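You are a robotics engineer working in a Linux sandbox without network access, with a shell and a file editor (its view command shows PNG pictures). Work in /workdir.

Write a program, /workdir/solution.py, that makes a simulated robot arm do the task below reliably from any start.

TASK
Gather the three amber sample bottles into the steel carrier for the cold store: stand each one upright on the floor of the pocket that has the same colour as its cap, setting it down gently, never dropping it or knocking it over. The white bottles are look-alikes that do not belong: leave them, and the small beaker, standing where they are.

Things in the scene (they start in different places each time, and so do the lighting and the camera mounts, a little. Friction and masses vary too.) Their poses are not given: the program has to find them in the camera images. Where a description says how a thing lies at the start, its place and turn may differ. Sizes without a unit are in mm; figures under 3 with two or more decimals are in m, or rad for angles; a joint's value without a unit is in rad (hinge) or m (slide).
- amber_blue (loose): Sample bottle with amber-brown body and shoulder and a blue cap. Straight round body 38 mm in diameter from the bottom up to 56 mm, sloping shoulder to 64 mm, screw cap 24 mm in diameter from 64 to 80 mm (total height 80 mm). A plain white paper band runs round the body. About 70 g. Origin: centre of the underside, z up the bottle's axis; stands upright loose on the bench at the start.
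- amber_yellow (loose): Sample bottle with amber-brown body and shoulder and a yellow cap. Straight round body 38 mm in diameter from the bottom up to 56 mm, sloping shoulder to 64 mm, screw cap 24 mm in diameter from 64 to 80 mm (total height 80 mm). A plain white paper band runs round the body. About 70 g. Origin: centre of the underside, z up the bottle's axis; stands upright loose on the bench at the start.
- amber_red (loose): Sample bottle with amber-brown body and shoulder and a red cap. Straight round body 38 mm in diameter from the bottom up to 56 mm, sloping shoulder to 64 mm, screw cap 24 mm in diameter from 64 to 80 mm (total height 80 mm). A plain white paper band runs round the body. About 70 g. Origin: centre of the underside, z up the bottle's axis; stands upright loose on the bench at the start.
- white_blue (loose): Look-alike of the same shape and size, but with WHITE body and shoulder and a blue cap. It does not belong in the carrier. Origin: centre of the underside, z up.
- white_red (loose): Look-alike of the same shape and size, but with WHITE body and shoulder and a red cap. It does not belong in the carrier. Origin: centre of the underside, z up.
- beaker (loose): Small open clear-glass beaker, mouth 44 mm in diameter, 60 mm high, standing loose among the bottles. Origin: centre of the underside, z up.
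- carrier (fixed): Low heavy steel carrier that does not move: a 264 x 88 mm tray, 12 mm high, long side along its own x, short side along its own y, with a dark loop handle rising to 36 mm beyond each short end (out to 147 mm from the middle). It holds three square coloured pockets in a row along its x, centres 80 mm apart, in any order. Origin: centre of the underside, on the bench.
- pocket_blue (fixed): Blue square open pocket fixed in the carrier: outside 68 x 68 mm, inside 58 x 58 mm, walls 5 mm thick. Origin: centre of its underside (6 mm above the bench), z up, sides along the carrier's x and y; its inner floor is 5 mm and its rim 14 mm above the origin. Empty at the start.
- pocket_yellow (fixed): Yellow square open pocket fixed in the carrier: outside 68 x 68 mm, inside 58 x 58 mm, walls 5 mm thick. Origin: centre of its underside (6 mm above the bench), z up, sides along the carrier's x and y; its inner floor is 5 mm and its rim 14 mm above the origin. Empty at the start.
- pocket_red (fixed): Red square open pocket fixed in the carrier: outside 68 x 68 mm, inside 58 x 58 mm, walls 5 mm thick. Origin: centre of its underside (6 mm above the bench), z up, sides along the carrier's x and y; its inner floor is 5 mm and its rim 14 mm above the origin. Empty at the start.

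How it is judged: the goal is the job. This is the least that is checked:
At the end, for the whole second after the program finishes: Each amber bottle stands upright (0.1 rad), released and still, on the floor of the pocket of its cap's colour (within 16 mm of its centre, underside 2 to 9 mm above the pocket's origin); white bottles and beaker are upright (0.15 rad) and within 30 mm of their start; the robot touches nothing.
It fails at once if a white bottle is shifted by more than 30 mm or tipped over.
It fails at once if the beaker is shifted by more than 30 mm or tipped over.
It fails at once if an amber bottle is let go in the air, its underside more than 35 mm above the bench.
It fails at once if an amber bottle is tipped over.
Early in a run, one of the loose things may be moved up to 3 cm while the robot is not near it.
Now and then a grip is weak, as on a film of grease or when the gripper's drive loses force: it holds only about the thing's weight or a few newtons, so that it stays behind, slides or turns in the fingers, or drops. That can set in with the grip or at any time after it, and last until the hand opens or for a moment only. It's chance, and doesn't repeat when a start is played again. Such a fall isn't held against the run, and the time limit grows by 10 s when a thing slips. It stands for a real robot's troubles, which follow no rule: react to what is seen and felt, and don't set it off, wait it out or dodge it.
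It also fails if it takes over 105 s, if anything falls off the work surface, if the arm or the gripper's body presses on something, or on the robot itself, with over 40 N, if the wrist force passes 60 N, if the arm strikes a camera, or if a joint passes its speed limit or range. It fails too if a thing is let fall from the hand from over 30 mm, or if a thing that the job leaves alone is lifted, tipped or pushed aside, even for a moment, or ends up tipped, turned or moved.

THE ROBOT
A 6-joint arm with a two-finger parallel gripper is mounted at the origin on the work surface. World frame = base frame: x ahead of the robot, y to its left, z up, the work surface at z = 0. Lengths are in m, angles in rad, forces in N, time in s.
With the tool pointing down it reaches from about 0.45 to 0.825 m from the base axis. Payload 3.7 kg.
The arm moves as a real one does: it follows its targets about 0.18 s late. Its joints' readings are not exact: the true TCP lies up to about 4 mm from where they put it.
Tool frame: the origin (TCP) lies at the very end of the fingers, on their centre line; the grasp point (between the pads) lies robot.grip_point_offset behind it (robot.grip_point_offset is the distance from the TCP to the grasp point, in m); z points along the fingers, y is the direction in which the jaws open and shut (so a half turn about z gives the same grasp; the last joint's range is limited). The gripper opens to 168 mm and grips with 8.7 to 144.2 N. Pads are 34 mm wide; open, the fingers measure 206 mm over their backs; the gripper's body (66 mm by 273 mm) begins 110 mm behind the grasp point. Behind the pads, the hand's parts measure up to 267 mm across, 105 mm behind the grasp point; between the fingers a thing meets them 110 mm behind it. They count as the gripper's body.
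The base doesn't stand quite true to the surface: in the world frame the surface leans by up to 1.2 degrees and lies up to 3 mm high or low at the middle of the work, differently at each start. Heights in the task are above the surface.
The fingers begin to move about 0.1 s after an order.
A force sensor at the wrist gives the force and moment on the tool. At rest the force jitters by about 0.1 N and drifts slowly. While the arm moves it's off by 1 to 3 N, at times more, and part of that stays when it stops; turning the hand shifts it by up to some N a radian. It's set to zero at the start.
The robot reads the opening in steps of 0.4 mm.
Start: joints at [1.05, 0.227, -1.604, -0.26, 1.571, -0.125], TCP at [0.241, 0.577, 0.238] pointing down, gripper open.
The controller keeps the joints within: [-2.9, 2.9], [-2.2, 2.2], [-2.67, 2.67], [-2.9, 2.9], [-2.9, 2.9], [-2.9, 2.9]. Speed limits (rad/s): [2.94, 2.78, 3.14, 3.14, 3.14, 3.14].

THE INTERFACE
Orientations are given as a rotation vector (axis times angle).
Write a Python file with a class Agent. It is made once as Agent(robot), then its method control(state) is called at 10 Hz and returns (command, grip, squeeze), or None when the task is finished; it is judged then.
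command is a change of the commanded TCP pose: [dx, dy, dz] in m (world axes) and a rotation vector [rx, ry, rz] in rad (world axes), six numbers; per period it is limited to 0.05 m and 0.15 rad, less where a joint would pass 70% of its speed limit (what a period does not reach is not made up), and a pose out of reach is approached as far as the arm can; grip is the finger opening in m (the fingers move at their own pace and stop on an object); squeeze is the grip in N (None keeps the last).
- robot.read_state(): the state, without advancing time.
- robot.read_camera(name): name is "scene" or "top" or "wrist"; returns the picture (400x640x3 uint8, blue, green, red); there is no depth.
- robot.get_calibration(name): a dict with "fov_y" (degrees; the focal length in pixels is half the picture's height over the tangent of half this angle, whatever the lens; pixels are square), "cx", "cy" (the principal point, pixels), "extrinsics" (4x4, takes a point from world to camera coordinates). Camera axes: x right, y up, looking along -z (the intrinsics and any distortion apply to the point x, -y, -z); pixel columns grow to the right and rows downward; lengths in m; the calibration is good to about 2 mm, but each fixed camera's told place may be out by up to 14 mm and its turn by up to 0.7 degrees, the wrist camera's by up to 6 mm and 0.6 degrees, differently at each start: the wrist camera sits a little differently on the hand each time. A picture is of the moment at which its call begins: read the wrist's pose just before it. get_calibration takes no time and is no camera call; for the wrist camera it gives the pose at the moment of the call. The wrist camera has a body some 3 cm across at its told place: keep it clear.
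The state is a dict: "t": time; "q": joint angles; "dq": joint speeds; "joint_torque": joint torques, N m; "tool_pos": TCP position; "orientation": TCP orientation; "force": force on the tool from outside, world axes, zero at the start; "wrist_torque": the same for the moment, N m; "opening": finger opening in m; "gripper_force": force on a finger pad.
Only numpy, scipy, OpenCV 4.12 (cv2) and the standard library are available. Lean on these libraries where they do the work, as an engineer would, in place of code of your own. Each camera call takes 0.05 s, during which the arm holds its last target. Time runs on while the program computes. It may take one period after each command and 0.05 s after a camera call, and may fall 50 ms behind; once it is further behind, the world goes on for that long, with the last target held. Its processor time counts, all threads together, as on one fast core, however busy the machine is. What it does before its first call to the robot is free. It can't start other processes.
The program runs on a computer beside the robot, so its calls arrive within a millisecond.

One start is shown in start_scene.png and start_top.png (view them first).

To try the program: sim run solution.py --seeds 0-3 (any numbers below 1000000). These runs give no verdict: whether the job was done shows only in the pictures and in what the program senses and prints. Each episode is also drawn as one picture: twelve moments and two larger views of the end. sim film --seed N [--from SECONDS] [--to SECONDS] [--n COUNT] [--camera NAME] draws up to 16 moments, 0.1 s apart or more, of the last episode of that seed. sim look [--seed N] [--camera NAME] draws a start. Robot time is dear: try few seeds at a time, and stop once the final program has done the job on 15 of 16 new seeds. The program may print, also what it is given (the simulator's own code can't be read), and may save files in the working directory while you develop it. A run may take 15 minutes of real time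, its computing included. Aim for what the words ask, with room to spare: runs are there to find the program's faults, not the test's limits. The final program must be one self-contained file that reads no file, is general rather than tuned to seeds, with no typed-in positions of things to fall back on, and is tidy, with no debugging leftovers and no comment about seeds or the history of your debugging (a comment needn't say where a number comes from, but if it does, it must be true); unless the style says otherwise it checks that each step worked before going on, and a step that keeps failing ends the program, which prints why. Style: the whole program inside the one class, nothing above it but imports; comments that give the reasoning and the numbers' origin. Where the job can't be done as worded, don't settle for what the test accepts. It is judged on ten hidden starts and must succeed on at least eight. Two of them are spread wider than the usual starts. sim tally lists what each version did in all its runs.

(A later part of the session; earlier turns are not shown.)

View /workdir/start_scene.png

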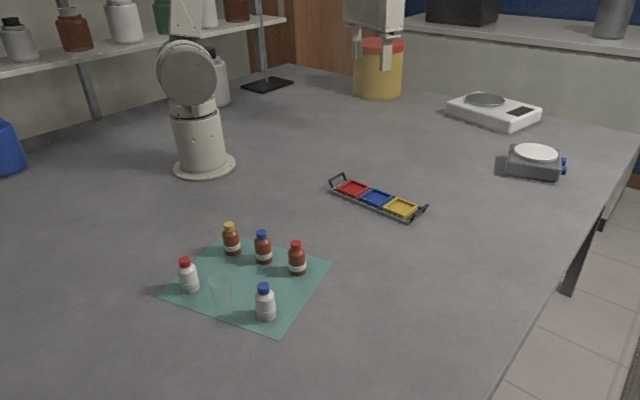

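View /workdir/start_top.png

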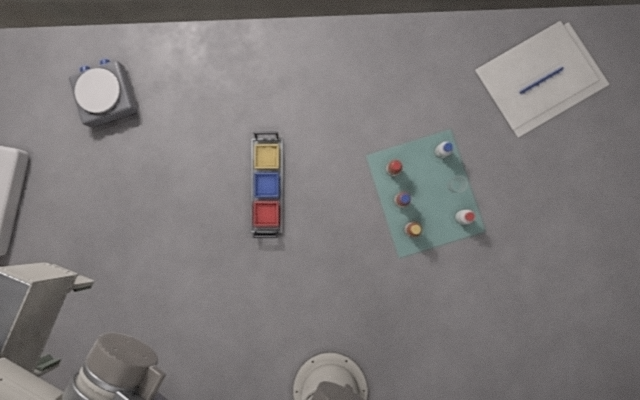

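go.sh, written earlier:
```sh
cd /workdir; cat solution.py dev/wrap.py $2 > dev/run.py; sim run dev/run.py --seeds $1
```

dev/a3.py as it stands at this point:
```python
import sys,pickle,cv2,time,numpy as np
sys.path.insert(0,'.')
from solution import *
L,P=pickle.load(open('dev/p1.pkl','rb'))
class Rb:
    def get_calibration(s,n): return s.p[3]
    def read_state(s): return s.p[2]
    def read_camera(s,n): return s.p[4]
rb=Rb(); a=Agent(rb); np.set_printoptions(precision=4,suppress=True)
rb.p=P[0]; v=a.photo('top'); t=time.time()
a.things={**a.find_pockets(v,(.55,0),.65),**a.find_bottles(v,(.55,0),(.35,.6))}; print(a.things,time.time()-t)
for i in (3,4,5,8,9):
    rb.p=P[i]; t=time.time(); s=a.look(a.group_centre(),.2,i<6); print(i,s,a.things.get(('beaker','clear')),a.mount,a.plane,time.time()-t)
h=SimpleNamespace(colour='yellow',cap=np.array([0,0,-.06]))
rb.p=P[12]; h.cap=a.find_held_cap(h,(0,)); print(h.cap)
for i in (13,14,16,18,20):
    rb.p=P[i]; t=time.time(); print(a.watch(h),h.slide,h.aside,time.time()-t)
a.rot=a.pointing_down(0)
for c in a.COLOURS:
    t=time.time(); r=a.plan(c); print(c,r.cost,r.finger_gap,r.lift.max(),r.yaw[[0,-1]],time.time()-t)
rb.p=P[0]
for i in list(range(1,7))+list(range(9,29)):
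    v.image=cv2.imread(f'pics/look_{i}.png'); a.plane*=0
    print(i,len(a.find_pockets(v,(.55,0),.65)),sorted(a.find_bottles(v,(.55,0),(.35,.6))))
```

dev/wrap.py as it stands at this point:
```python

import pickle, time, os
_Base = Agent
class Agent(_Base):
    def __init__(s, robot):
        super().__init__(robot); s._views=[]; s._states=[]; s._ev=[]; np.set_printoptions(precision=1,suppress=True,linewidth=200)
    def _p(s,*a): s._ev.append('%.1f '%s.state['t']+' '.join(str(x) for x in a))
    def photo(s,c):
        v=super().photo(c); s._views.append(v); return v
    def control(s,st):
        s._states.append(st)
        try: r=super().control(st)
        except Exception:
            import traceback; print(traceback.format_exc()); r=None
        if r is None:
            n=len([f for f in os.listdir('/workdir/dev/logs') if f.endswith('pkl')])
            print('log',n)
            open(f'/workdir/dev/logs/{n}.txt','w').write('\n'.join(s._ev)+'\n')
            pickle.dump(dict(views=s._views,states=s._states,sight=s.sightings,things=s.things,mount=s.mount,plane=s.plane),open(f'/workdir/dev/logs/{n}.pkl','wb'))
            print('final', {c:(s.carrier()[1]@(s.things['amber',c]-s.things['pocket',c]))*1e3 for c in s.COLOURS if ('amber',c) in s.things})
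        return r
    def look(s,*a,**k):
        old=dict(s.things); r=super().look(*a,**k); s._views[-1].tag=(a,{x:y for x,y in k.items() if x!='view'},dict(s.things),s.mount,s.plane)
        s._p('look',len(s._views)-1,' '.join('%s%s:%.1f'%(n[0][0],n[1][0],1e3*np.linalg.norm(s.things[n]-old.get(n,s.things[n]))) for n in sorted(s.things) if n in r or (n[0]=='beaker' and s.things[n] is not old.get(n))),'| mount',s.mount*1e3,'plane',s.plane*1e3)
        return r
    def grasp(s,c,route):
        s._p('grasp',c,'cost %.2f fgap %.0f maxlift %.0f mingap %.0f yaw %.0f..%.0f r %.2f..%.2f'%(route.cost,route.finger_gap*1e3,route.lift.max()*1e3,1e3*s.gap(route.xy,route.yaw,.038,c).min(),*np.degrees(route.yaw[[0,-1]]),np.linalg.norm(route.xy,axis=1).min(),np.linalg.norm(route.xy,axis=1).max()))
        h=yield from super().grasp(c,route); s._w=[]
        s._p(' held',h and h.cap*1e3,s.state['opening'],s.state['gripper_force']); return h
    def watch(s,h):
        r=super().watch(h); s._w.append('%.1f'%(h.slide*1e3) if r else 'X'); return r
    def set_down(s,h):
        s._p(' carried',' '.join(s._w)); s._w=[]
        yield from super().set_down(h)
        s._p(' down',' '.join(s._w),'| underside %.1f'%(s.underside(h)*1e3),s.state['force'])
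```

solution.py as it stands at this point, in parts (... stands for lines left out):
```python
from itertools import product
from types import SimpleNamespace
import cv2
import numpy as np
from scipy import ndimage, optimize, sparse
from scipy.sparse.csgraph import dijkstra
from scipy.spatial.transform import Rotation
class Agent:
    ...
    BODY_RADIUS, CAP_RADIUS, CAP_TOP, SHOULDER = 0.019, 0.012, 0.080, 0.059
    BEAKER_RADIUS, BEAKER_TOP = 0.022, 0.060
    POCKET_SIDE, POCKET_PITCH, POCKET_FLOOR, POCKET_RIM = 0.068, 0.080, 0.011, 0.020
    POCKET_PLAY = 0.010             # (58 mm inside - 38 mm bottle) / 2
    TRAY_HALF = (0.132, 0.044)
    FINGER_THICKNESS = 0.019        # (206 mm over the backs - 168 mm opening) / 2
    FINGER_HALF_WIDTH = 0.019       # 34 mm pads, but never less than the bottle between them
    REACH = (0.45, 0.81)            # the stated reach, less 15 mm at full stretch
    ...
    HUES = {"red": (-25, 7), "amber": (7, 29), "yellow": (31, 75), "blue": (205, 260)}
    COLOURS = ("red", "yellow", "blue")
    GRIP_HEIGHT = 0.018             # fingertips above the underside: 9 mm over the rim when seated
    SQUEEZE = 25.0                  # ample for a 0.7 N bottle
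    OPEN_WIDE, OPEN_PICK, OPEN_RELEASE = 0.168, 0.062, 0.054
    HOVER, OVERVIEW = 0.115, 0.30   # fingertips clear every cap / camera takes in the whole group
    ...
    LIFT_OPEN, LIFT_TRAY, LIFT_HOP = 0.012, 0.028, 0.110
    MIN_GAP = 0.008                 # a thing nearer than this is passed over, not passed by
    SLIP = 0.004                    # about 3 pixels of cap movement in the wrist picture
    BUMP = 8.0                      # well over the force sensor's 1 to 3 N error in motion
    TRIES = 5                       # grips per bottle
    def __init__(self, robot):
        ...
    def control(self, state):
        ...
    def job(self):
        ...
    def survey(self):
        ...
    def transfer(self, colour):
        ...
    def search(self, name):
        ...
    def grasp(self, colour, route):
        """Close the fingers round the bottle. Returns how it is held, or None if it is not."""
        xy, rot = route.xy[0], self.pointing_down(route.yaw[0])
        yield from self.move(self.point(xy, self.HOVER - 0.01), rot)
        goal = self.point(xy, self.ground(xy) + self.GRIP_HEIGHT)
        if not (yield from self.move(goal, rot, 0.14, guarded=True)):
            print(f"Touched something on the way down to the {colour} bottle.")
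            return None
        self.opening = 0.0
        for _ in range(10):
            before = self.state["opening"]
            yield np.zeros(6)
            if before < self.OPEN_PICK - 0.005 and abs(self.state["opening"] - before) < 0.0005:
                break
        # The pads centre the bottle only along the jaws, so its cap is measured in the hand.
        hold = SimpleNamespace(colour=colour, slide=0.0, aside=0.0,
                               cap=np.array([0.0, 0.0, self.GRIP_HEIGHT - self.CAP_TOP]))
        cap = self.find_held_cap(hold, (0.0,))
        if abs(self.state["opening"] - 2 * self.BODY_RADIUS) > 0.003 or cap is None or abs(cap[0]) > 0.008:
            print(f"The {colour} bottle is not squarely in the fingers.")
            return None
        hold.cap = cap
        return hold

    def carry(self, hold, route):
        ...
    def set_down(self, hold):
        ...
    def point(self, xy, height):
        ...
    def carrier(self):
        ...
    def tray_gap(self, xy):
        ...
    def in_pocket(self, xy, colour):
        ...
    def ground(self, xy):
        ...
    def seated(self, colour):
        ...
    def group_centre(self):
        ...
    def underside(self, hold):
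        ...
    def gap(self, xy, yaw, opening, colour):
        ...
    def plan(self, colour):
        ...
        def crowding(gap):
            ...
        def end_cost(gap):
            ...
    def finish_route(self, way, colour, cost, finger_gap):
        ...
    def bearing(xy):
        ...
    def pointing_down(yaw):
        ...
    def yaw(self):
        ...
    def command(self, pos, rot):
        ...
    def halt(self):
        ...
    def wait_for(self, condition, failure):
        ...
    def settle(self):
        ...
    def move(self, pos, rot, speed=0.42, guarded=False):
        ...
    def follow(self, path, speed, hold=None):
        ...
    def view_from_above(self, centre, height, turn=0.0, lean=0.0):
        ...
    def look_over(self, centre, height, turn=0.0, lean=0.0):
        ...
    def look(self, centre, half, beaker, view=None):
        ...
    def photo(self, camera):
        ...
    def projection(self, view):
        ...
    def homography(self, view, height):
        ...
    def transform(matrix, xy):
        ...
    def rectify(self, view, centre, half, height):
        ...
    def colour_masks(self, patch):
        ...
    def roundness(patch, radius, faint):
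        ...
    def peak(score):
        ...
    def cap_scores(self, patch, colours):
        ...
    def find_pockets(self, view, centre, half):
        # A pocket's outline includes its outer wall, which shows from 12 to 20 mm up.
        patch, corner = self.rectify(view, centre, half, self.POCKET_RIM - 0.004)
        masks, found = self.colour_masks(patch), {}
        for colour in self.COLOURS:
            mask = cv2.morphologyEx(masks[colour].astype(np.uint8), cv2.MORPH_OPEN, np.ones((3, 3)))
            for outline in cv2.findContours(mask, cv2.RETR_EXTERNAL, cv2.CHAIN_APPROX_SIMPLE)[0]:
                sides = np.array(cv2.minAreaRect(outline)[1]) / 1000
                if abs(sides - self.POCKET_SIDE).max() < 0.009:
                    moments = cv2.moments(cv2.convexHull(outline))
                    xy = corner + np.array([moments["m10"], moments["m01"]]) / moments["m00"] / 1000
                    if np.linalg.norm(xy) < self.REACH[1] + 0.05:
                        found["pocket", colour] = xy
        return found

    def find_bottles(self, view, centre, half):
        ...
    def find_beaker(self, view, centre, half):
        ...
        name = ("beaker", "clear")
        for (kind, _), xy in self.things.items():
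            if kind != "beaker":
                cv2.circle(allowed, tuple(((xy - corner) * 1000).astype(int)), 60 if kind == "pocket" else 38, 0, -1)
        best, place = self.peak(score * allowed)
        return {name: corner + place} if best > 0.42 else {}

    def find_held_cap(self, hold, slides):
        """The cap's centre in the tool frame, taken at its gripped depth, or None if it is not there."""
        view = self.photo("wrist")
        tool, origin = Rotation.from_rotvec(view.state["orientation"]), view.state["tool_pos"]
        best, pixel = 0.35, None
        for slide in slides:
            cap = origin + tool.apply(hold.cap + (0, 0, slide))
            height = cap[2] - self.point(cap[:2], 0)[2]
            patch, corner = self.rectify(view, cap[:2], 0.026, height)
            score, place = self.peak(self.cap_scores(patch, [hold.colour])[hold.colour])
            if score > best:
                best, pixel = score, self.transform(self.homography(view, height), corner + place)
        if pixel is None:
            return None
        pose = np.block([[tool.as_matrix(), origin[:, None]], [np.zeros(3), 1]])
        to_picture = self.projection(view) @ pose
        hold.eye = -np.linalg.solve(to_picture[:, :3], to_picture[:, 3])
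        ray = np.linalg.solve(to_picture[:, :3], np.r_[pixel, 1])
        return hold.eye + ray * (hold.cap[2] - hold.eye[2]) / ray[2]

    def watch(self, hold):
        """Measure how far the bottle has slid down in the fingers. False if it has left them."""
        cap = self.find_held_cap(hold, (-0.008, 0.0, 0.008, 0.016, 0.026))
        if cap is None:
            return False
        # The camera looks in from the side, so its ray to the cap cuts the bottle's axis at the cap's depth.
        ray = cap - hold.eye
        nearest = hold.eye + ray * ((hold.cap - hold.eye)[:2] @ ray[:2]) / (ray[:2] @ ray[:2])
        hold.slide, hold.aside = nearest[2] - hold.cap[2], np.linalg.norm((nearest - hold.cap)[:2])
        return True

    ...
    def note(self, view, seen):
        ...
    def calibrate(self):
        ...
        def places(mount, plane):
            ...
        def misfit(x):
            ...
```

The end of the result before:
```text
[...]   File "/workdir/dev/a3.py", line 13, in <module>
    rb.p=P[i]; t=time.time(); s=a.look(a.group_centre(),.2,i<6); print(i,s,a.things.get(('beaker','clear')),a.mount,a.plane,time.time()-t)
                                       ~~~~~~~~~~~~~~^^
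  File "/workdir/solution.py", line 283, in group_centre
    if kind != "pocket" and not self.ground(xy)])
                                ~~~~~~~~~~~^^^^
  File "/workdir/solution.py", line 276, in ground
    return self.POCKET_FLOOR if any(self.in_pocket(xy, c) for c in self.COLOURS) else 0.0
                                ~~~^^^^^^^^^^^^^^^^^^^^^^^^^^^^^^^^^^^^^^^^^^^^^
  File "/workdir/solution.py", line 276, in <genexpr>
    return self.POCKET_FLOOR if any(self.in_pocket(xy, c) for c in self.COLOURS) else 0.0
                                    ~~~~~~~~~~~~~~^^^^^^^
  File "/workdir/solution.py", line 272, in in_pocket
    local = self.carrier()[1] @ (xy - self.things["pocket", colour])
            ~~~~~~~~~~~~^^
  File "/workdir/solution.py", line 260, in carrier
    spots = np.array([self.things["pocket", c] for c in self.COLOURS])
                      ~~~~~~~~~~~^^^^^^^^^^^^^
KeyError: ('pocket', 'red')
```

```bash
cd /workdir; sed -i 's/if abs(sides - self.POCKET_SIDE).max() < 0.009:/print(colour,sides) if sides.min()>.04 else 0\n                if abs(sides - self.POCKET_SIDE).max() < 0.015:/' solution.py; python3 dev/a3.py; sed -i '/print(colour,sides)/d' solution.py
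```

```text
red [0.0799 0.0787]
yellow [0.0785 0.0783]
blue [0.078  0.0754]
{('pocket', 'red'): array([ 0.4463, -0.2475]), ('pocket', 'yellow'): array([ 0.5878, -0.3234]), ('pocket', 'blue'): array([ 0.5164, -0.2851]), ('white', 'red'): array([0.453 , 0.3341]), ('amber', 'red'): array([0.5522, 0.2211]), ('amber', 'yellow'): array([0.6416, 0.1948]), ('white', 'blue'): array([0.4537, 0.2068])} 0.17750334739685059
3 {('white', 'red'): array([0.4386, 0.3243]), ('amber', 'red'): array([0.5401, 0.2103]), ('amber', 'blue'): array([0.538 , 0.3261])} [0.624  0.3269] [0. 0. 0. 0. 0. 0.] [0. 0. 0.] 0.03449535369873047
4 {('amber', 'red'): array([0.5379, 0.2128]), ('amber', 'yellow'): array([0.6251, 0.1901]), ('amber', 'blue'): array([0.5356, 0.3288]), ('white', 'blue'): array([0.4426, 0.2017])} [0.6243 0.3291] [-0.0024  0.0005 -0.     -0.0003 -0.0023 -0.    ] [0.0001 0.0037 0.0032] 0.03843522071838379
5 {('white', 'red'): array([0.4427, 0.3264]), ('amber', 'red'): array([0.5409, 0.2151]), ('amber', 'yellow'): array([0.6273, 0.192 ]), ('amber', 'blue'): array([0.5391, 0.3295])} [0.6239 0.3297] [ 0.0009  0.003   0.0008  0.001  -0.0029  0.0002] [0.0042 0.0032 0.0023] 0.03944683074951172
8 {('amber', 'yellow'): array([0.6293, 0.1909])} [0.6239 0.3297] [-0.0004  0.004   0.0028  0.0016 -0.0039 -0.0011] [ 0.0036 -0.0007 -0.0023] 0.02347421646118164
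9 {('amber', 'yellow'): array([0.6282, 0.1911])} [0.6239 0.3297] [-0.0003  0.0038  0.0029  0.0016 -0.0039 -0.0011] [ 0.0035 -0.0007 -0.0023] 0.021126270294189453
[ 0.0038  0.0018 -0.06  ]
True -0.0022679634169093243 0.00017716288107001157 0.007001161575317383
True -0.0021330436211424997 0.00021629089326083225 0.006357908248901367
True -0.0018296210236136978 0.00016274096080441504 0.006485939025878906
True -0.0021960548044629713 0.00013891125033247504 0.006565570831298828
True -0.0015820500338661614 7.68959445039904e-05 0.0068149566650390625
red 0.8346573223832395 0.04720181884051643 0.028 [-0.0332 -0.5568] 0.02310967445373535
yellow 0.8880906107883474 0.05162020575035173 0.028 [-0.1084 -0.3702] 0.021409273147583008
blue 1.4420417733308886 0.04214679706980335 0.028 [-0.2184 -0.742 ] 0.02206110954284668
red [0.0799 0.0787]
yellow [0.0785 0.0783]
blue [0.078  0.0754]
1 3 [('amber', 'red'), ('amber', 'yellow'), ('white', 'blue'), ('white', 'red')]
red [0.0716 0.0774]
yellow [0.0724 0.0778]
blue [0.0698 0.0774]
2 3 [('amber', 'red'), ('amber', 'yellow'), ('white', 'blue'), ('white', 'red')]
red [0.0757 0.0752]
yellow [0.0784 0.0783]
blue [0.0749 0.0749]
3 3 [('amber', 'red'), ('amber', 'yellow'), ('white', 'blue'), ('white', 'red')]
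red [0.0752 0.0755]
yellow [0.0756 0.0759]
blue [0.0722 0.0713]
4 3 [('amber', 'red'), ('amber', 'yellow'), ('white', 'blue'), ('white', 'red')]
red [0.0778 0.0778]
yellow [0.0765 0.0769]
blue [0.0749 0.073 ]
5 3 [('amber', 'red'), ('amber', 'yellow'), ('white', 'blue'), ('white', 'red')]
red [0.0788 0.0765]
yellow [0.0783 0.0756]
blue [0.0779 0.0755]
6 3 [('amber', 'red'), ('amber', 'yellow'), ('white', 'blue'), ('white', 'red')]
red [0.0777 0.0759]
yellow [0.0773 0.0765]
blue [0.0729 0.0699]
9 3 [('amber', 'red'), ('amber', 'yellow'), ('white', 'blue'), ('white', 'red')]
red [0.078  0.0751]
yellow [0.0766 0.0776]
blue [0.0765 0.0763]
10 3 [('amber', 'red'), ('amber', 'yellow'), ('white', 'blue'), ('white', 'red')]
red [0.0749 0.0754]
yellow [0.0752 0.0749]
blue [0.0723 0.0735]
11 3 [('amber', 'red'), ('amber', 'yellow'), ('white', 'blue'), ('white', 'red')]
red [0.0751 0.0766]
yellow [0.0766 0.0786]
blue [0.0732 0.0746]
12 3 [('amber', 'blue'), ('amber', 'red'), ('amber', 'yellow'), ('white', 'blue'), ('white', 'red')]
red [0.0764 0.0754]
yellow [0.0765 0.077 ]
blue [0.0758 0.0744]
13 3 [('amber', 'red'), ('amber', 'yellow'), ('white', 'blue'), ('white', 'red')]
red [0.0756 0.0729]
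yellow [0.0765 0.0756]
blue [0.0751 0.0747]
14 3 [('amber', 'red'), ('amber', 'yellow'), ('white', 'blue'), ('white', 'red')]
red [0.0778 0.0734]
yellow [0.0783 0.0766]
blue [0.0765 0.0724]
15 3 [('amber', 'red'), ('white', 'blue'), ('white', 'red')]
red [0.0759 0.0729]
yellow [0.0741 0.075 ]
blue [0.0737 0.0707]
16 3 [('amber', 'red'), ('amber', 'yellow'), ('white', 'blue'), ('white', 'red')]
red [0.0784 0.0787]
yellow [0.0749 0.0778]
blue [0.0738 0.0766]
17 3 [('amber', 'red'), ('amber', 'yellow'), ('white', 'blue'), ('white', 'red')]
red [0.0678 0.0693]
yellow [0.0703 0.0705]
blue [0.0686 0.0689]
18 3 [('amber', 'red'), ('white', 'blue'), ('white', 'red')]
red [0.0753 0.0726]
yellow [0.0754 0.0754]
blue [0.0747 0.0731]
19 3 [('amber', 'red'), ('amber', 'yellow'), ('white', 'blue'), ('white', 'red')]
red [0.0785 0.0748]
yellow [0.0781 0.0758]
blue [0.075 0.074]
20 3 [('amber', 'red'), ('amber', 'yellow'), ('white', 'blue'), ('white', 'red')]
red [0.0736 0.073 ]
yellow [0.0729 0.0723]
blue [0.0741 0.0751]
21 3 [('amber', 'red'), ('white', 'blue'), ('white', 'red')]
red [0.0756 0.0736]
yellow [0.0761 0.0749]
blue [0.0718 0.0694]
22 3 [('amber', 'red'), ('amber', 'yellow'), ('white', 'blue'), ('white', 'red')]
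red [0.0755 0.0753]
yellow [0.077 0.075]
blue [0.075 0.073]
23 3 [('amber', 'red'), ('amber', 'yellow'), ('white', 'blue'), ('white', 'red')]
red [0.0766 0.0755]
yellow [0.0773 0.0756]
blue [0.0728 0.071 ]
24 3 [('amber', 'red'), ('amber', 'yellow'), ('white', 'blue'), ('white', 'red')]
red [0.0776 0.0779]
yellow [0.0759 0.0759]
blue [0.0764 0.0761]
25 3 [('amber', 'red'), ('amber', 'yellow'), ('white', 'blue'), ('white', 'red')]
red [0.0753 0.0752]
yellow [0.0754 0.0739]
blue [0.0745 0.0742]
26 3 [('amber', 'red'), ('white', 'blue'), ('white', 'red')]
red [0.0729 0.0749]
yellow [0.0741 0.0762]
blue [0.0694 0.0719]
27 3 [('amber', 'red'), ('amber', 'yellow'), ('white', 'blue'), ('white', 'red')]
red [0.075 0.073]
yellow [0.076  0.0732]
blue [0.143 0.243]
blue [0.043 0.098]
blue [0.049 0.101]
blue [0.0713 0.0688]
28 3 [('amber', 'red'), ('amber', 'yellow'), ('white', 'blue'), ('white', 'red')]
```

```bash
cd /workdir; python3 - <<'E'
s=open('solution.py').read()
s=s.replace("""                if abs(sides - self.POCKET_SIDE).max() < 0.015:""","""                # Blur spreads the colour, by some 4 mm a side in the top camera's picture.
                if sides.min() > self.POCKET_SIDE - 0.006 and sides.max() < self.POCKET_SIDE + 0.018:""")
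s=s.replace("self.find_held_cap(hold, (0.0,))","self.find_held_cap(hold)").replace("self.find_held_cap(hold, (-0.008, 0.0, 0.008, 0.016, 0.026))","self.find_held_cap(hold)")
s=s.replace("def find_held_cap(self, hold, slides):","def find_held_cap(self, hold):").replace("for slide in slides:","for slide in (-0.008, 0.0, 0.008, 0.016, 0.026):     # the lower it has slid, the smaller it looks")
open('solution.py','w').write(s)
E
sed -i 's/a.find_held_cap(h,(0,))/a.find_held_cap(h)/' dev/a3.py; python3 dev/a3.py | sed -n 7,12p; sh dev/go.sh 1-2; cat dev/logs/*.txt
```

```text
[ 0.0026  0.0019 -0.06  ]
True -1.2015872650816828e-05 3.9733982249708796e-05 0.007388591766357422
True 1.0312783733479325e-05 9.792017489471007e-05 0.007579326629638672
True 0.0004609514281452842 1.3343663129741539e-05 0.0075261592864990234
True 0.00012907025224215274 6.560356523923561e-06 0.007394313812255859
True 0.0007030332570214237 0.00011079074022734634 0.0072743892669677734
seed 1: stopped at 46.16 s: the program stopped with an error, or used up its computing time (46.16 s, 0.21 s of it while the program computed)
  peaks (forces smoothed over 0.04 s; joint_speed as a share of its limit): {'wrist_N': 18.2, 'joint_speed': 0.45}
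  printed:
    Traceback (most recent call last):
      File "/workdir/dev/run.py", line 688, in control
        pickle.dump(dict(views=s._views,states=s._states,sight=s.sightings,things=s.things,mount=s.mount,plane=s.plane),open(f'/workdir/dev/logs/{n}.pkl','wb'))
        ~~~~~~~~~~~^^^^^^^^^^^^^^^^^^^^^^^^^^^^^^^^^^^^^^^^^^^^^^^^^^^^^^^^^^^^^^^^^^^^^^^^^^^^^^^^^^^^^^^^^^^^^^^^^^^^^^^^^^^^^^^^^^^^^^^^^^^^^^^^^^^^^^^^^^^^^
    OSError: [Errno 27] File too large
    The yellow bottle slipped or was knocked at 16.8 s.
    Done: the three amber bottles stand in their pockets.
    log 0
seed 2: stopped at 68.21 s: the program stopped with an error, or used up its computing time (68.21 s, 0.31 s of it while the program computed)
  peaks (forces smoothed over 0.04 s; joint_speed as a share of its limit): {'wrist_N': 21.64, 'joint_speed': 0.45}
  printed:
    Traceback (most recent call last):
      File "/workdir/dev/run.py", line 688, in control
        pickle.dump(dict(views=s._views,states=s._states,sight=s.sightings,things=s.things,mount=s.mount,plane=s.plane),open(f'/workdir/dev/logs/{n}.pkl','wb'))
        ~~~~~~~~~~~^^^^^^^^^^^^^^^^^^^^^^^^^^^^^^^^^^^^^^^^^^^^^^^^^^^^^^^^^^^^^^^^^^^^^^^^^^^^^^^^^^^^^^^^^^^^^^^^^^^^^^^^^^^^^^^^^^^^^^^^^^^^^^^^^^^^^^^^^^^^^
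    OSError: [Errno 27] File too large
    The blue bottle slipped or was knocked at 16.2 s.
    The blue bottle slipped or was knocked at 22.6 s.
    The blue bottle slipped or was knocked at 29.6 s.
    Done: the three amber bottles stand in their pockets.
    log 1
seed 1 drawn, picture: /workdir/pics/film_4_1.png
seed 2 drawn, picture: /workdir/pics/film_4_2.png
2 run
7.4 look 4 ab:0.0 ar:19.5 ay:20.2 bc:0.0 wb:20.2 wr:22.9 | mount [-2.2  3.   0.  -3.3 -1.6 -0.1] plane [-5.5 -2.8  1.7]
9.5 look 5 ab:2.3 ar:2.1 ay:1.3 bc:2.0 wb:0.8 wr:1.6 | mount [-2.8 -0.5  4.9 -5.  -1.3  2.2] plane [-14.2  -8.1   5.5]
10.9 look 6 ar:1.1 ay:0.2 bc:1.1 wb:89.5 wr:0.6 | mount [ 0.1 -2.3  4.3 -5.8 -2.2  0.7] plane [-12.1  -8.7   3.6]
12.4 look 7 ab:0.5 ay:0.8 wb:91.1 wr:1.5 | mount [-6.1  3.5 13.  -2.6 -0.   2.5] plane [-12.4  -6.9   3.7]
12.4 grasp yellow cost 0.45 fgap 45 maxlift 28 mingap 43 yaw 35..35 r 0.54..0.60
14.7  held [  6.4  -1.5 -62. ] 0.037399999999999996 24.968424886465073
18.1  carried -0.1 0.0 -0.1 -0.1 -0.2 0.1 0.1 0.0 0.0 0.0 0.0 -0.1 -11.7 -11.8
19.7  down -0.5 -0.3 -0.5 -0.5 | underside 13.6 [-4.9 -0.9 17.6]
21.1 look 27 ay:7.3 | mount [-6.1  3.5 13.  -2.6 -0.   2.5] plane [-12.4  -6.9   3.7]
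22.6 look 28 ar:0.1 bc:0.8 wb:90.9 wr:0.4 | mount [-5.7  4.  13.2 -2.4 -0.2  2.5] plane [-11.8  -6.5   3.3]
24.0 look 29 ar:1.1 | mount [-4.7  1.  16.4 -3.3 -0.8  2.6] plane [-11.3  -4.5   3. ]
24.0 grasp red cost 0.71 fgap 62 maxlift 28 mingap 28 yaw -9..21 r 0.51..0.62
26.3  held [  1.2  -1.1 -62. ] 0.037399999999999996 24.99992609024048
29.9  carried -0.0 -0.2 -0.1 -0.2 -0.2 -0.2 -0.3 -0.3 -0.3 -0.2 -0.3 -0.4 -0.8 -1.0 -0.9 -1.0 -0.9 -1.1 -1.1 2.5 3.0 3.4 3.3 2.9
32.1  down 2.5 0.4 3.3 3.1 2.9 0.5 0.4 3.2 | underside 8.9 [-2.9 -0.7 10.9]
33.5 look 63 ar:2.3 wr:0.6 | mount [-4.7  2.3 13.7 -3.  -0.7  2.3] plane [-12.   -4.9   3.3]
35.0 look 64 bc:0.2 wb:0.2 wr:0.1 | mount [-4.8  2.3 13.5 -3.  -0.7  2.3] plane [-12.   -4.8   3.3]
36.7 look 65 ab:1.0 wb:90.8 | mount [-5.5  2.6 12.5 -2.9 -0.4  2.4] plane [-12.6  -5.6   3.7]
36.7 grasp blue cost 0.70 fgap 39 maxlift 28 mingap 29 yaw 42..27 r 0.46..0.67
38.9  held [  2.7  -0.9 -62. ] 0.037399999999999996 24.94514912366867
42.2  carried -0.0 0.1 0.2 0.1 -0.1 0.1 -0.1 0.2 -0.1 0.1 0.3 0.1 0.7 0.7 0.5 0.6 0.5 0.2 0.4 0.6 0.3 1.1
43.8  down 0.4 0.4 0.5 0.5 | underside 13.4 [-4.6 -0.6 19.6]
45.2 look 93 ab:3.8 ay:0.6 | mount [-5.4  3.1 12.5 -2.8 -0.3  2.2] plane [-10.5  -7.    2.4]
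46.1 look 94 ab:0.6 ar:0.5 ay:0.5 wr:1.0 | mount [-5.1  2.6 13.2 -2.9 -0.4  2.1] plane [-9.9 -8.4  2.1]
8.5 look 4 ab:0.0 ar:18.3 ay:17.2 bc:0.0 wb:14.2 wr:15.4 | mount [-2.9 -2.7 -0.5  1.4 -2.3 -0.1] plane [-0.8  0.3 -5.8]
10.7 look 5 ab:2.8 ar:3.8 ay:1.5 bc:4.7 wb:1.6 wr:2.1 | mount [-0.7  0.5 -4.   2.2 -2.8 -2.9] plane [ 7.4 16.8 -7.7]
12.1 look 6 ab:0.8 ar:1.1 ay:1.1 bc:0.5 wb:1.5 wr:1.9 | mount [ 2.5 -1.2 -6.8  1.1 -3.8 -2.1] plane [ 10.9  22.5 -10.7]
13.5 look 7 ab:0.7 wb:0.9 wr:1.1 | mount [ 0.1 -6.2 -4.9 -0.8 -2.6 -4.1] plane [  9.8  22.1 -10. ]
13.5 grasp blue cost 0.72 fgap 38 maxlift 28 mingap 29 yaw -18..12 r 0.45..0.55
15.8  held [  1.6   1.1 -62. ] 0.037399999999999996 24.973963145166636
16.6  carried -0.5 -0.6
17.9  down -0.5 -0.5 -0.5 -0.2 -0.2 -0.1 -0.4 | underside 1.7 [-5.4 -1.9 19.9]
19.2 look 18 ab:1.8 wb:0.2 wr:3.9 | mount [ 0.1 -6.3 -5.3 -0.9 -2.6 -4.1] plane [  9.7  21.8 -10. ]
19.9 look 19 ab:0.2 wb:0.2 wr:4.4 | mount [ 0.2 -6.3 -5.3 -0.9 -2.7 -4. ] plane [ 9.7 21.7 -9.9]
19.9 grasp blue cost 0.72 fgap 39 maxlift 28 mingap 28 yaw -18..12 r 0.45..0.55
22.2  held [  1.4   1.3 -62. ] 0.037399999999999996 24.970154031179845
22.9  carried -0.1 -0.6
23.9  down 0.0 0.9 1.7 -0.8 -1.9 | underside 5.1 [-0.9 -0.9  0. ]
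25.2 look 28 ab:1.0 wb:0.1 wr:2.1 | mount [ 0.5 -6.4 -5.7 -1.  -2.8 -3.8] plane [ 9.4 21.4 -9.8]
25.9 look 29 ab:0.1 wb:0.0 wr:2.6 | mount [ 0.6 -6.4 -5.6 -1.  -2.9 -3.7] plane [ 9.4 21.3 -9.8]
25.9 grasp blue cost 0.72 fgap 40 maxlift 28 mingap 27 yaw -18..12 r 0.45..0.55
28.2  held [  1.6   1.3 -62. ] 0.037399999999999996 24.970378652215004
29.9  carried -0.1 -0.2 -0.2 -0.0 -0.3 0.0 -0.3 -5.6 -1.5
31.3  down -1.5 -1.4 -0.8 | underside 2.6 [-4.4 -1.4 20.9]
32.7 look 43 ab:2.0 wb:0.7 wr:5.7 | mount [ 1.  -6.  -6.5 -0.8 -3.2 -4.1] plane [ 8.9 18.6 -9.5]
33.4 look 44 ab:0.0 wb:0.3 wr:0.3 | mount [ 1.  -5.9 -6.4 -0.8 -3.2 -4. ] plane [ 8.9 18.6 -9.5]
33.4 grasp blue cost 0.61 fgap 30 maxlift 28 mingap 30 yaw 9..9 r 0.45..0.55
35.7  held [  1.2   2.2 -62. ] 0.037399999999999996 24.949552416801453
38.5  carried -0.5 -0.4 -0.4 -0.5 -0.4 -0.3 -0.2 -0.3 -0.2 -0.0 -0.0 0.1 0.2 0.1 0.2 0.8 1.1 0.9 0.7
40.4  down 0.9 0.8 0.8 0.8 0.8 0.8 | underside 12.0 [-4.6  1.1 19.6]
41.8 look 71 ab:3.6 | mount [ 1.  -5.9 -6.4 -0.8 -3.2 -4. ] plane [ 8.9 18.6 -9.5]
43.5 look 72 ar:0.3 ay:0.4 bc:0.2 wb:1.0 wr:3.5 | mount [ 0.9 -3.4 -9.  -0.  -3.9 -0.5] plane [ 8.2 12.  -9.1]
45.0 look 73 ay:1.7 | mount [-1.5 -2.8 -4.1  0.7 -2.5 -3.8] plane [ 7.1 12.2 -8.5]
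45.0 grasp yellow cost 0.97 fgap 46 maxlift 28 mingap 24 yaw -17..-32 r 0.47..0.69
47.3  held [ -0.2   0.7 -62. ] 0.037399999999999996 24.964011758565903
51.4  carried 0.4 0.0 0.3 0.2 0.1 0.1 -0.1 -0.2 -0.9 -0.9 -1.1 -1.1 -1.1 -1.1 -1.1 -1.2 -1.2 -1.4 -1.6 -1.6 -1.4 -1.3 -1.3 -1.6 -1.4 -1.1 -1.2
52.8  down -1.1 -0.8 -0.8 | underside 14.5 [-6.8  0.5 23.2]
54.2 look 105 ab:2.3 ay:2.9 wr:1.4 | mount [-0.7 -2.1 -4.3  0.8 -3.9 -0.5] plane [ 5.1  0.7 -7.2]
55.7 look 106 ar:0.5 bc:1.1 wb:0.4 wr:0.7 | mount [-0.6 -2.  -5.2  0.8 -3.9 -0.3] plane [ 5.3  0.2 -7.3]
57.2 look 107 ar:1.6 wr:7.3 | mount [-1.1 -1.  -3.9  1.2 -3.7 -0.1] plane [ 5.7  1.7 -7.5]
57.2 grasp red cost 0.81 fgap 37 maxlift 28 mingap 28 yaw -2..-17 r 0.63..0.67
59.4  held [  1.1   0.7 -62. ] 0.037399999999999996 24.966734535992146
63.2  carried -0.0 -0.1 -0.2 -0.0 -0.0 -0.2 -0.1 -0.1 -0.1 -0.2 -0.3 -0.1 -0.1 -0.1 -0.2 -0.2 -0.1 -0.3 -0.2 -0.3 -0.2 -0.2 -0.1 -0.3 0.0
65.5  down 0.2 -0.0 -0.0 0.0 0.0 0.1 0.0 0.0 -0.1 0.0 | underside 8.1 [-4.8  0.7 14.3]
66.9 look 144 ar:0.6 | mount [-1.1 -1.  -3.9  1.2 -3.7 -0.1] plane [ 5.7  1.7 -7.5]
68.2 look 145 ab:0.2 ar:1.2 ay:0.2 wr:7.3 | mount [-1.4 -1.1 -2.9  1.2 -3.5 -0.3] plane [ 5.6  5.1 -7.4]
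```

```bash
cd /workdir; rm dev/logs/*; python3 - <<'E'
s=open('dev/wrap.py').read()
s=s.replace("            pickle.dump(dict(views","""            for v in s._views:
                if hasattr(v,'held'): v.image=v.image[170:320,250:430]
                v.image=cv2.imencode('.png',v.image)[1]
            pickle.dump(dict(views""")
s=s.replace("    def watch(s,h):","""    def find_held_cap(s,h):
        r=super().find_held_cap(h); s._views[-1].held=(h.colour,h.cap.copy()); return r
    def watch(s,h):""")
open('dev/wrap.py','w').write(s)
E
cat > dev/surv.py <<'E'

_B2=Agent
class Agent(_B2):
    def job(s):
        s.pos = np.array(s.state["tool_pos"]); s.rot = Rotation.from_rotvec(s.state["orientation"])
        yield from s.survey()
        s.opening=s.OPEN_PICK
        for c in s.COLOURS:
            r=s.plan(c)
            yield from s.move(s.point(r.xy[0], s.HOVER), s.pointing_down(r.yaw[0])); s.look(s.pos[:2],0.15,beaker=False)
E
sh dev/go.sh 1,2,14,18,25 dev/surv.py | grep -v drawn; ls -la dev/logs; cat > dev/ld.py <<'E'
import sys,pickle,cv2,time,numpy as np
sys.path.insert(0,'/workdir')
from solution import *
np.set_printoptions(precision=2,suppress=True,linewidth=200)
def load(n):
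    d=pickle.load(open(f'/workdir/dev/logs/{n}.pkl','rb'))
    for v in d['views']:
        im=cv2.imdecode(v.image,1)
        if hasattr(v,'held'):
            f=np.zeros((400,640,3),np.uint8); f[170:320,250:430]=im; im=f
        v.image=im
    return d
E
python3 -c "
import sys; sys.path.insert(0,'dev')
from ld import *
cv2.imwrite('m.png',np.vstack([np.hstack([load(n)['views'][k].image[:310,130:510] for k in (1,3,4,6,7)]) for n in range(5)]))"
```

View /workdir/m.png

```text
seed 1: ran (16.81 s, 0.21 s of it while the program computed)
  peaks (forces smoothed over 0.04 s; joint_speed as a share of its limit): {'wrist_N': 2.67, 'joint_speed': 0.45}
  printed:
    Done: the three amber bottles stand in their pockets.
    log 0
    final {'red': array([172.4, 146.1]), 'yellow': array([  3.3, 181.3]), 'blue': array([-78.3, 312.5])}
seed 2: ran (17.42 s, 0.22 s of it while the program computed)
  peaks (forces smoothed over 0.04 s; joint_speed as a share of its limit): {'wrist_N': 2.38, 'joint_speed': 0.45}
  printed:
    Done: the three amber bottles stand in their pockets.
    log 0
    final {'red': array([125. , 316.9]), 'yellow': array([-122.4,  290.6]), 'blue': array([173.5, 226.4])}
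seed 14: ran (17.32 s, 0.23 s of it while the program computed)
  peaks (forces smoothed over 0.04 s; joint_speed as a share of its limit): {'wrist_N': 2.3, 'joint_speed': 0.48}
  printed:
    Done: the three amber bottles stand in their pockets.
    log 0
    final {'red': array([-204.7, -301.5]), 'yellow': array([ -95.8, -333.8]), 'blue': array([-277.6, -303.9])}
seed 18: ran (16.44 s, 0.24 s of it while the program computed)
  peaks (forces smoothed over 0.04 s; joint_speed as a share of its limit): {'wrist_N': 2.56, 'joint_speed': 0.45}
  printed:
    Done: the three amber bottles stand in their pockets.
    log 0
    final {'red': array([-233.4, -314. ]), 'yellow': array([-324. , -217.1]), 'blue': array([-242.2, -375.6])}
seed 25: ran (18.67 s, 0.17 s of it while the program computed)
  peaks (forces smoothed over 0.04 s; joint_speed as a share of its limit): {'wrist_N': 2.41, 'joint_speed': 0.45}
  printed:
    Done: the three amber bottles stand in their pockets.
    log 1
    final {'red': array([136. , 485.5]), 'yellow': array([ 61.8, 479.3]), 'blue': array([-16. , 644.7])}
5 run
total 7668
drwxr-xr-x 2 agent agent    4096 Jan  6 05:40 .
drwxr-xr-x 3 agent agent    4096 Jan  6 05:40 ..
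-rw-r--r-- 1 agent agent 3924104 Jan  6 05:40 0.pkl
-rw-r--r-- 1 agent agent     628 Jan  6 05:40 0.txt
-rw-r--r-- 1 agent agent 3906134 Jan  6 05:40 1.pkl
-rw-r--r-- 1 agent agent     642 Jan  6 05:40 1.txt
Traceback (most recent call last):
  File "<string>", line 4, in <module>
    cv2.imwrite('m.png',np.vstack([np.hstack([load(n)['views'][k].image[:310,130:510] for k in (1,3,4,6,7)]) for n in range(5)]))
                                              ~~~~^^^
  File "/workdir/dev/ld.py", line 6, in load
    d=pickle.load(open(f'/workdir/dev/logs/{n}.pkl','rb'))
                  ~~~~^^^^^^^^^^^^^^^^^^^^^^^^^^^^^^^^^^^
FileNotFoundError: [Errno 2] No such file or directory: '/workdir/dev/logs/2.pkl'
```

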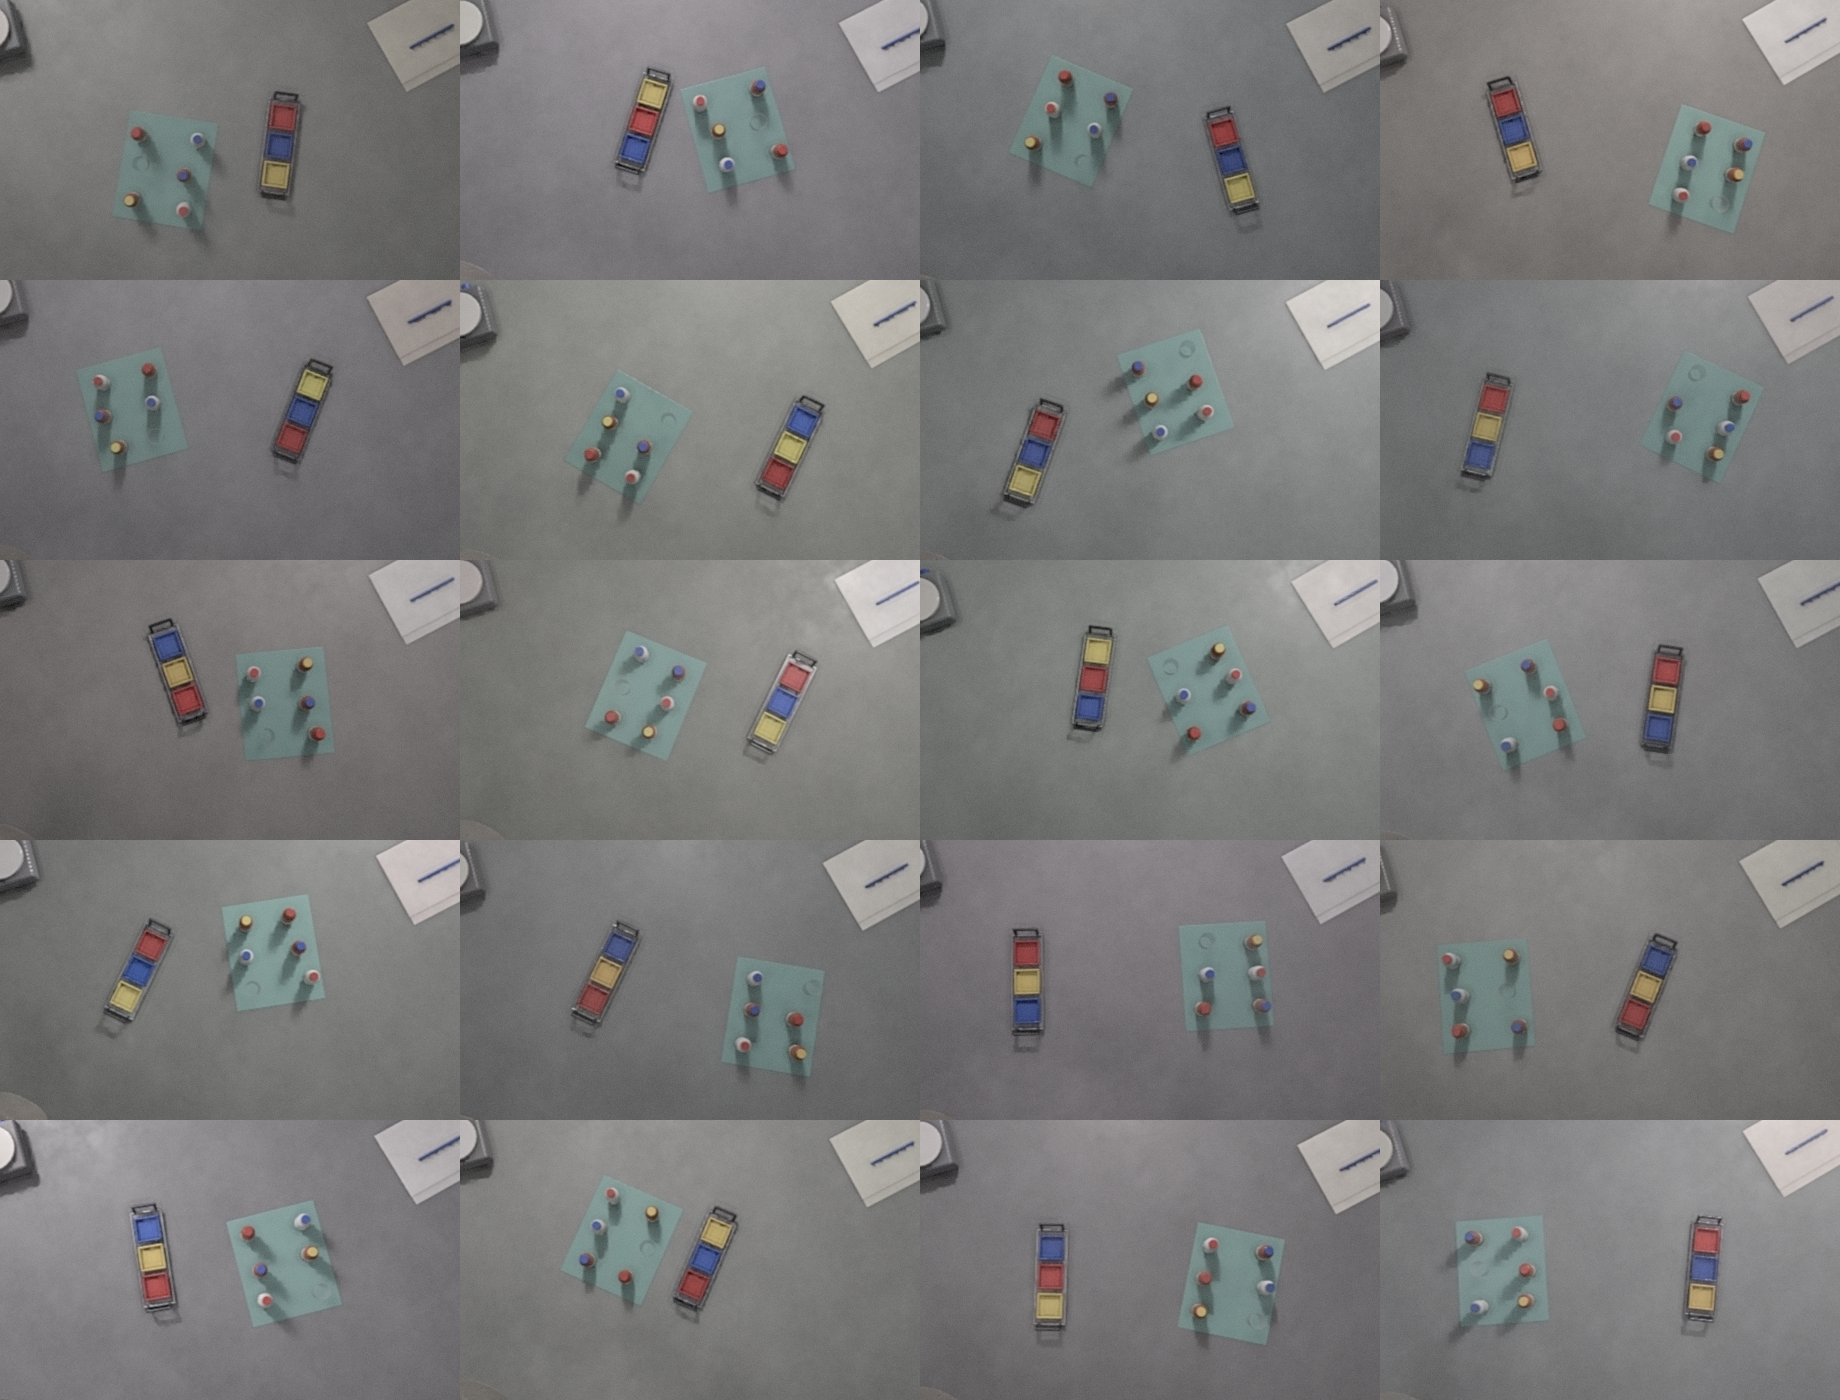

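```bash
cd /workdir; sed -i "s|n=len(\[f for f.*|n='%05d'%(int(abs(s._views[0].extrinsics[0,3])*1e8)%100000)|" dev/wrap.py; cat dev/logs/*.txt; python3 -c "
import sys; sys.path.insert(0,'dev')
from ld import *
cv2.imwrite('m.png',np.vstack([np.hstack([load(n)['views'][k].image[:310,130:510] for k in ks]) for n in range(2) for ks in ((1,2,3,4,5),(6,7,8,9,9))]))"
```

View /workdir/m.png

```text
7.8 look 4 ar:10.1 ay:9.3 bc:0.0 wb:144.6 wr:8.1 | mount [-0.3  0.2 -0.2  0.3 -0.5  0.1] plane [ 2.5  0.9 -6.9]
9.9 look 5 ab:0.0 ar:0.8 ay:2.4 bc:2.8 wb:133.3 wr:4.3 | mount [-4.1 -1.   0.8 -0.9 -0.2 -0.1] plane [ 4.2  0.5 -2.7]
11.3 look 6 ab:0.3 ar:1.3 ay:0.6 bc:0.4 wb:0.8 wr:0.6 | mount [-3.9 -2.5  0.1 -1.6 -0.4  0.7] plane [ 7.2 -0.5 -4.6]
13.3 look 7 ab:0.5 ar:0.9 | mount [-1.6  2.6 -2.3  0.4 -1.4  0.4] plane [ 5.9  0.5 -4. ]
14.8 look 8 ay:2.1 wr:1.9 | mount [-2.6  5.2  9.   2.5 -0.4 -2.8] plane [ 8.3 -3.7 -5.9]
15.9 look 9 ab:0.3 ay:0.9 wb:0.6 wr:4.9 | mount [-3.4  3.7  8.4  1.8 -0.4 -2. ] plane [ 8.  -2.1 -5.6]
9.9 look 4 ab:0.0 ar:8.6 ay:9.4 bc:0.0 wb:10.5 wr:11.5 | mount [ 0.7  4.5  0.6 -3.6  0.   0.2] plane [-3.6  0.4 -1.4]
12.1 look 5 ab:1.3 ar:1.4 ay:2.5 bc:2.2 wb:1.3 wr:2.0 | mount [-0.4  0.3 -0.  -6.  -1.   2.1] plane [-2.3 -5.4  0.6]
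13.4 look 6 ab:1.8 ar:0.8 ay:0.8 bc:1.9 wb:0.8 wr:1.8 | mount [ 0.9  0.4  0.7 -6.  -2.   2.3] plane [-1.  -9.9 -0. ]
14.8 look 7 ab:3.1 ar:1.4 wr:4.0 | mount [ 0.2  7.1  8.7 -2.6 -1.3 -2.1] plane [ -2.8 -13.6   0.7]
15.8 look 8 ar:0.7 ay:0.7 wb:0.1 | mount [ 0.1  5.5 10.9 -3.2 -1.4 -0.1] plane [ -4.6 -11.3   1.5]
17.3 look 9 ab:2.9 wr:1.1 | mount [-0.3  4.6 11.5 -3.5 -1.6  0.2] plane [ -3.2 -14.5   0.9]
```

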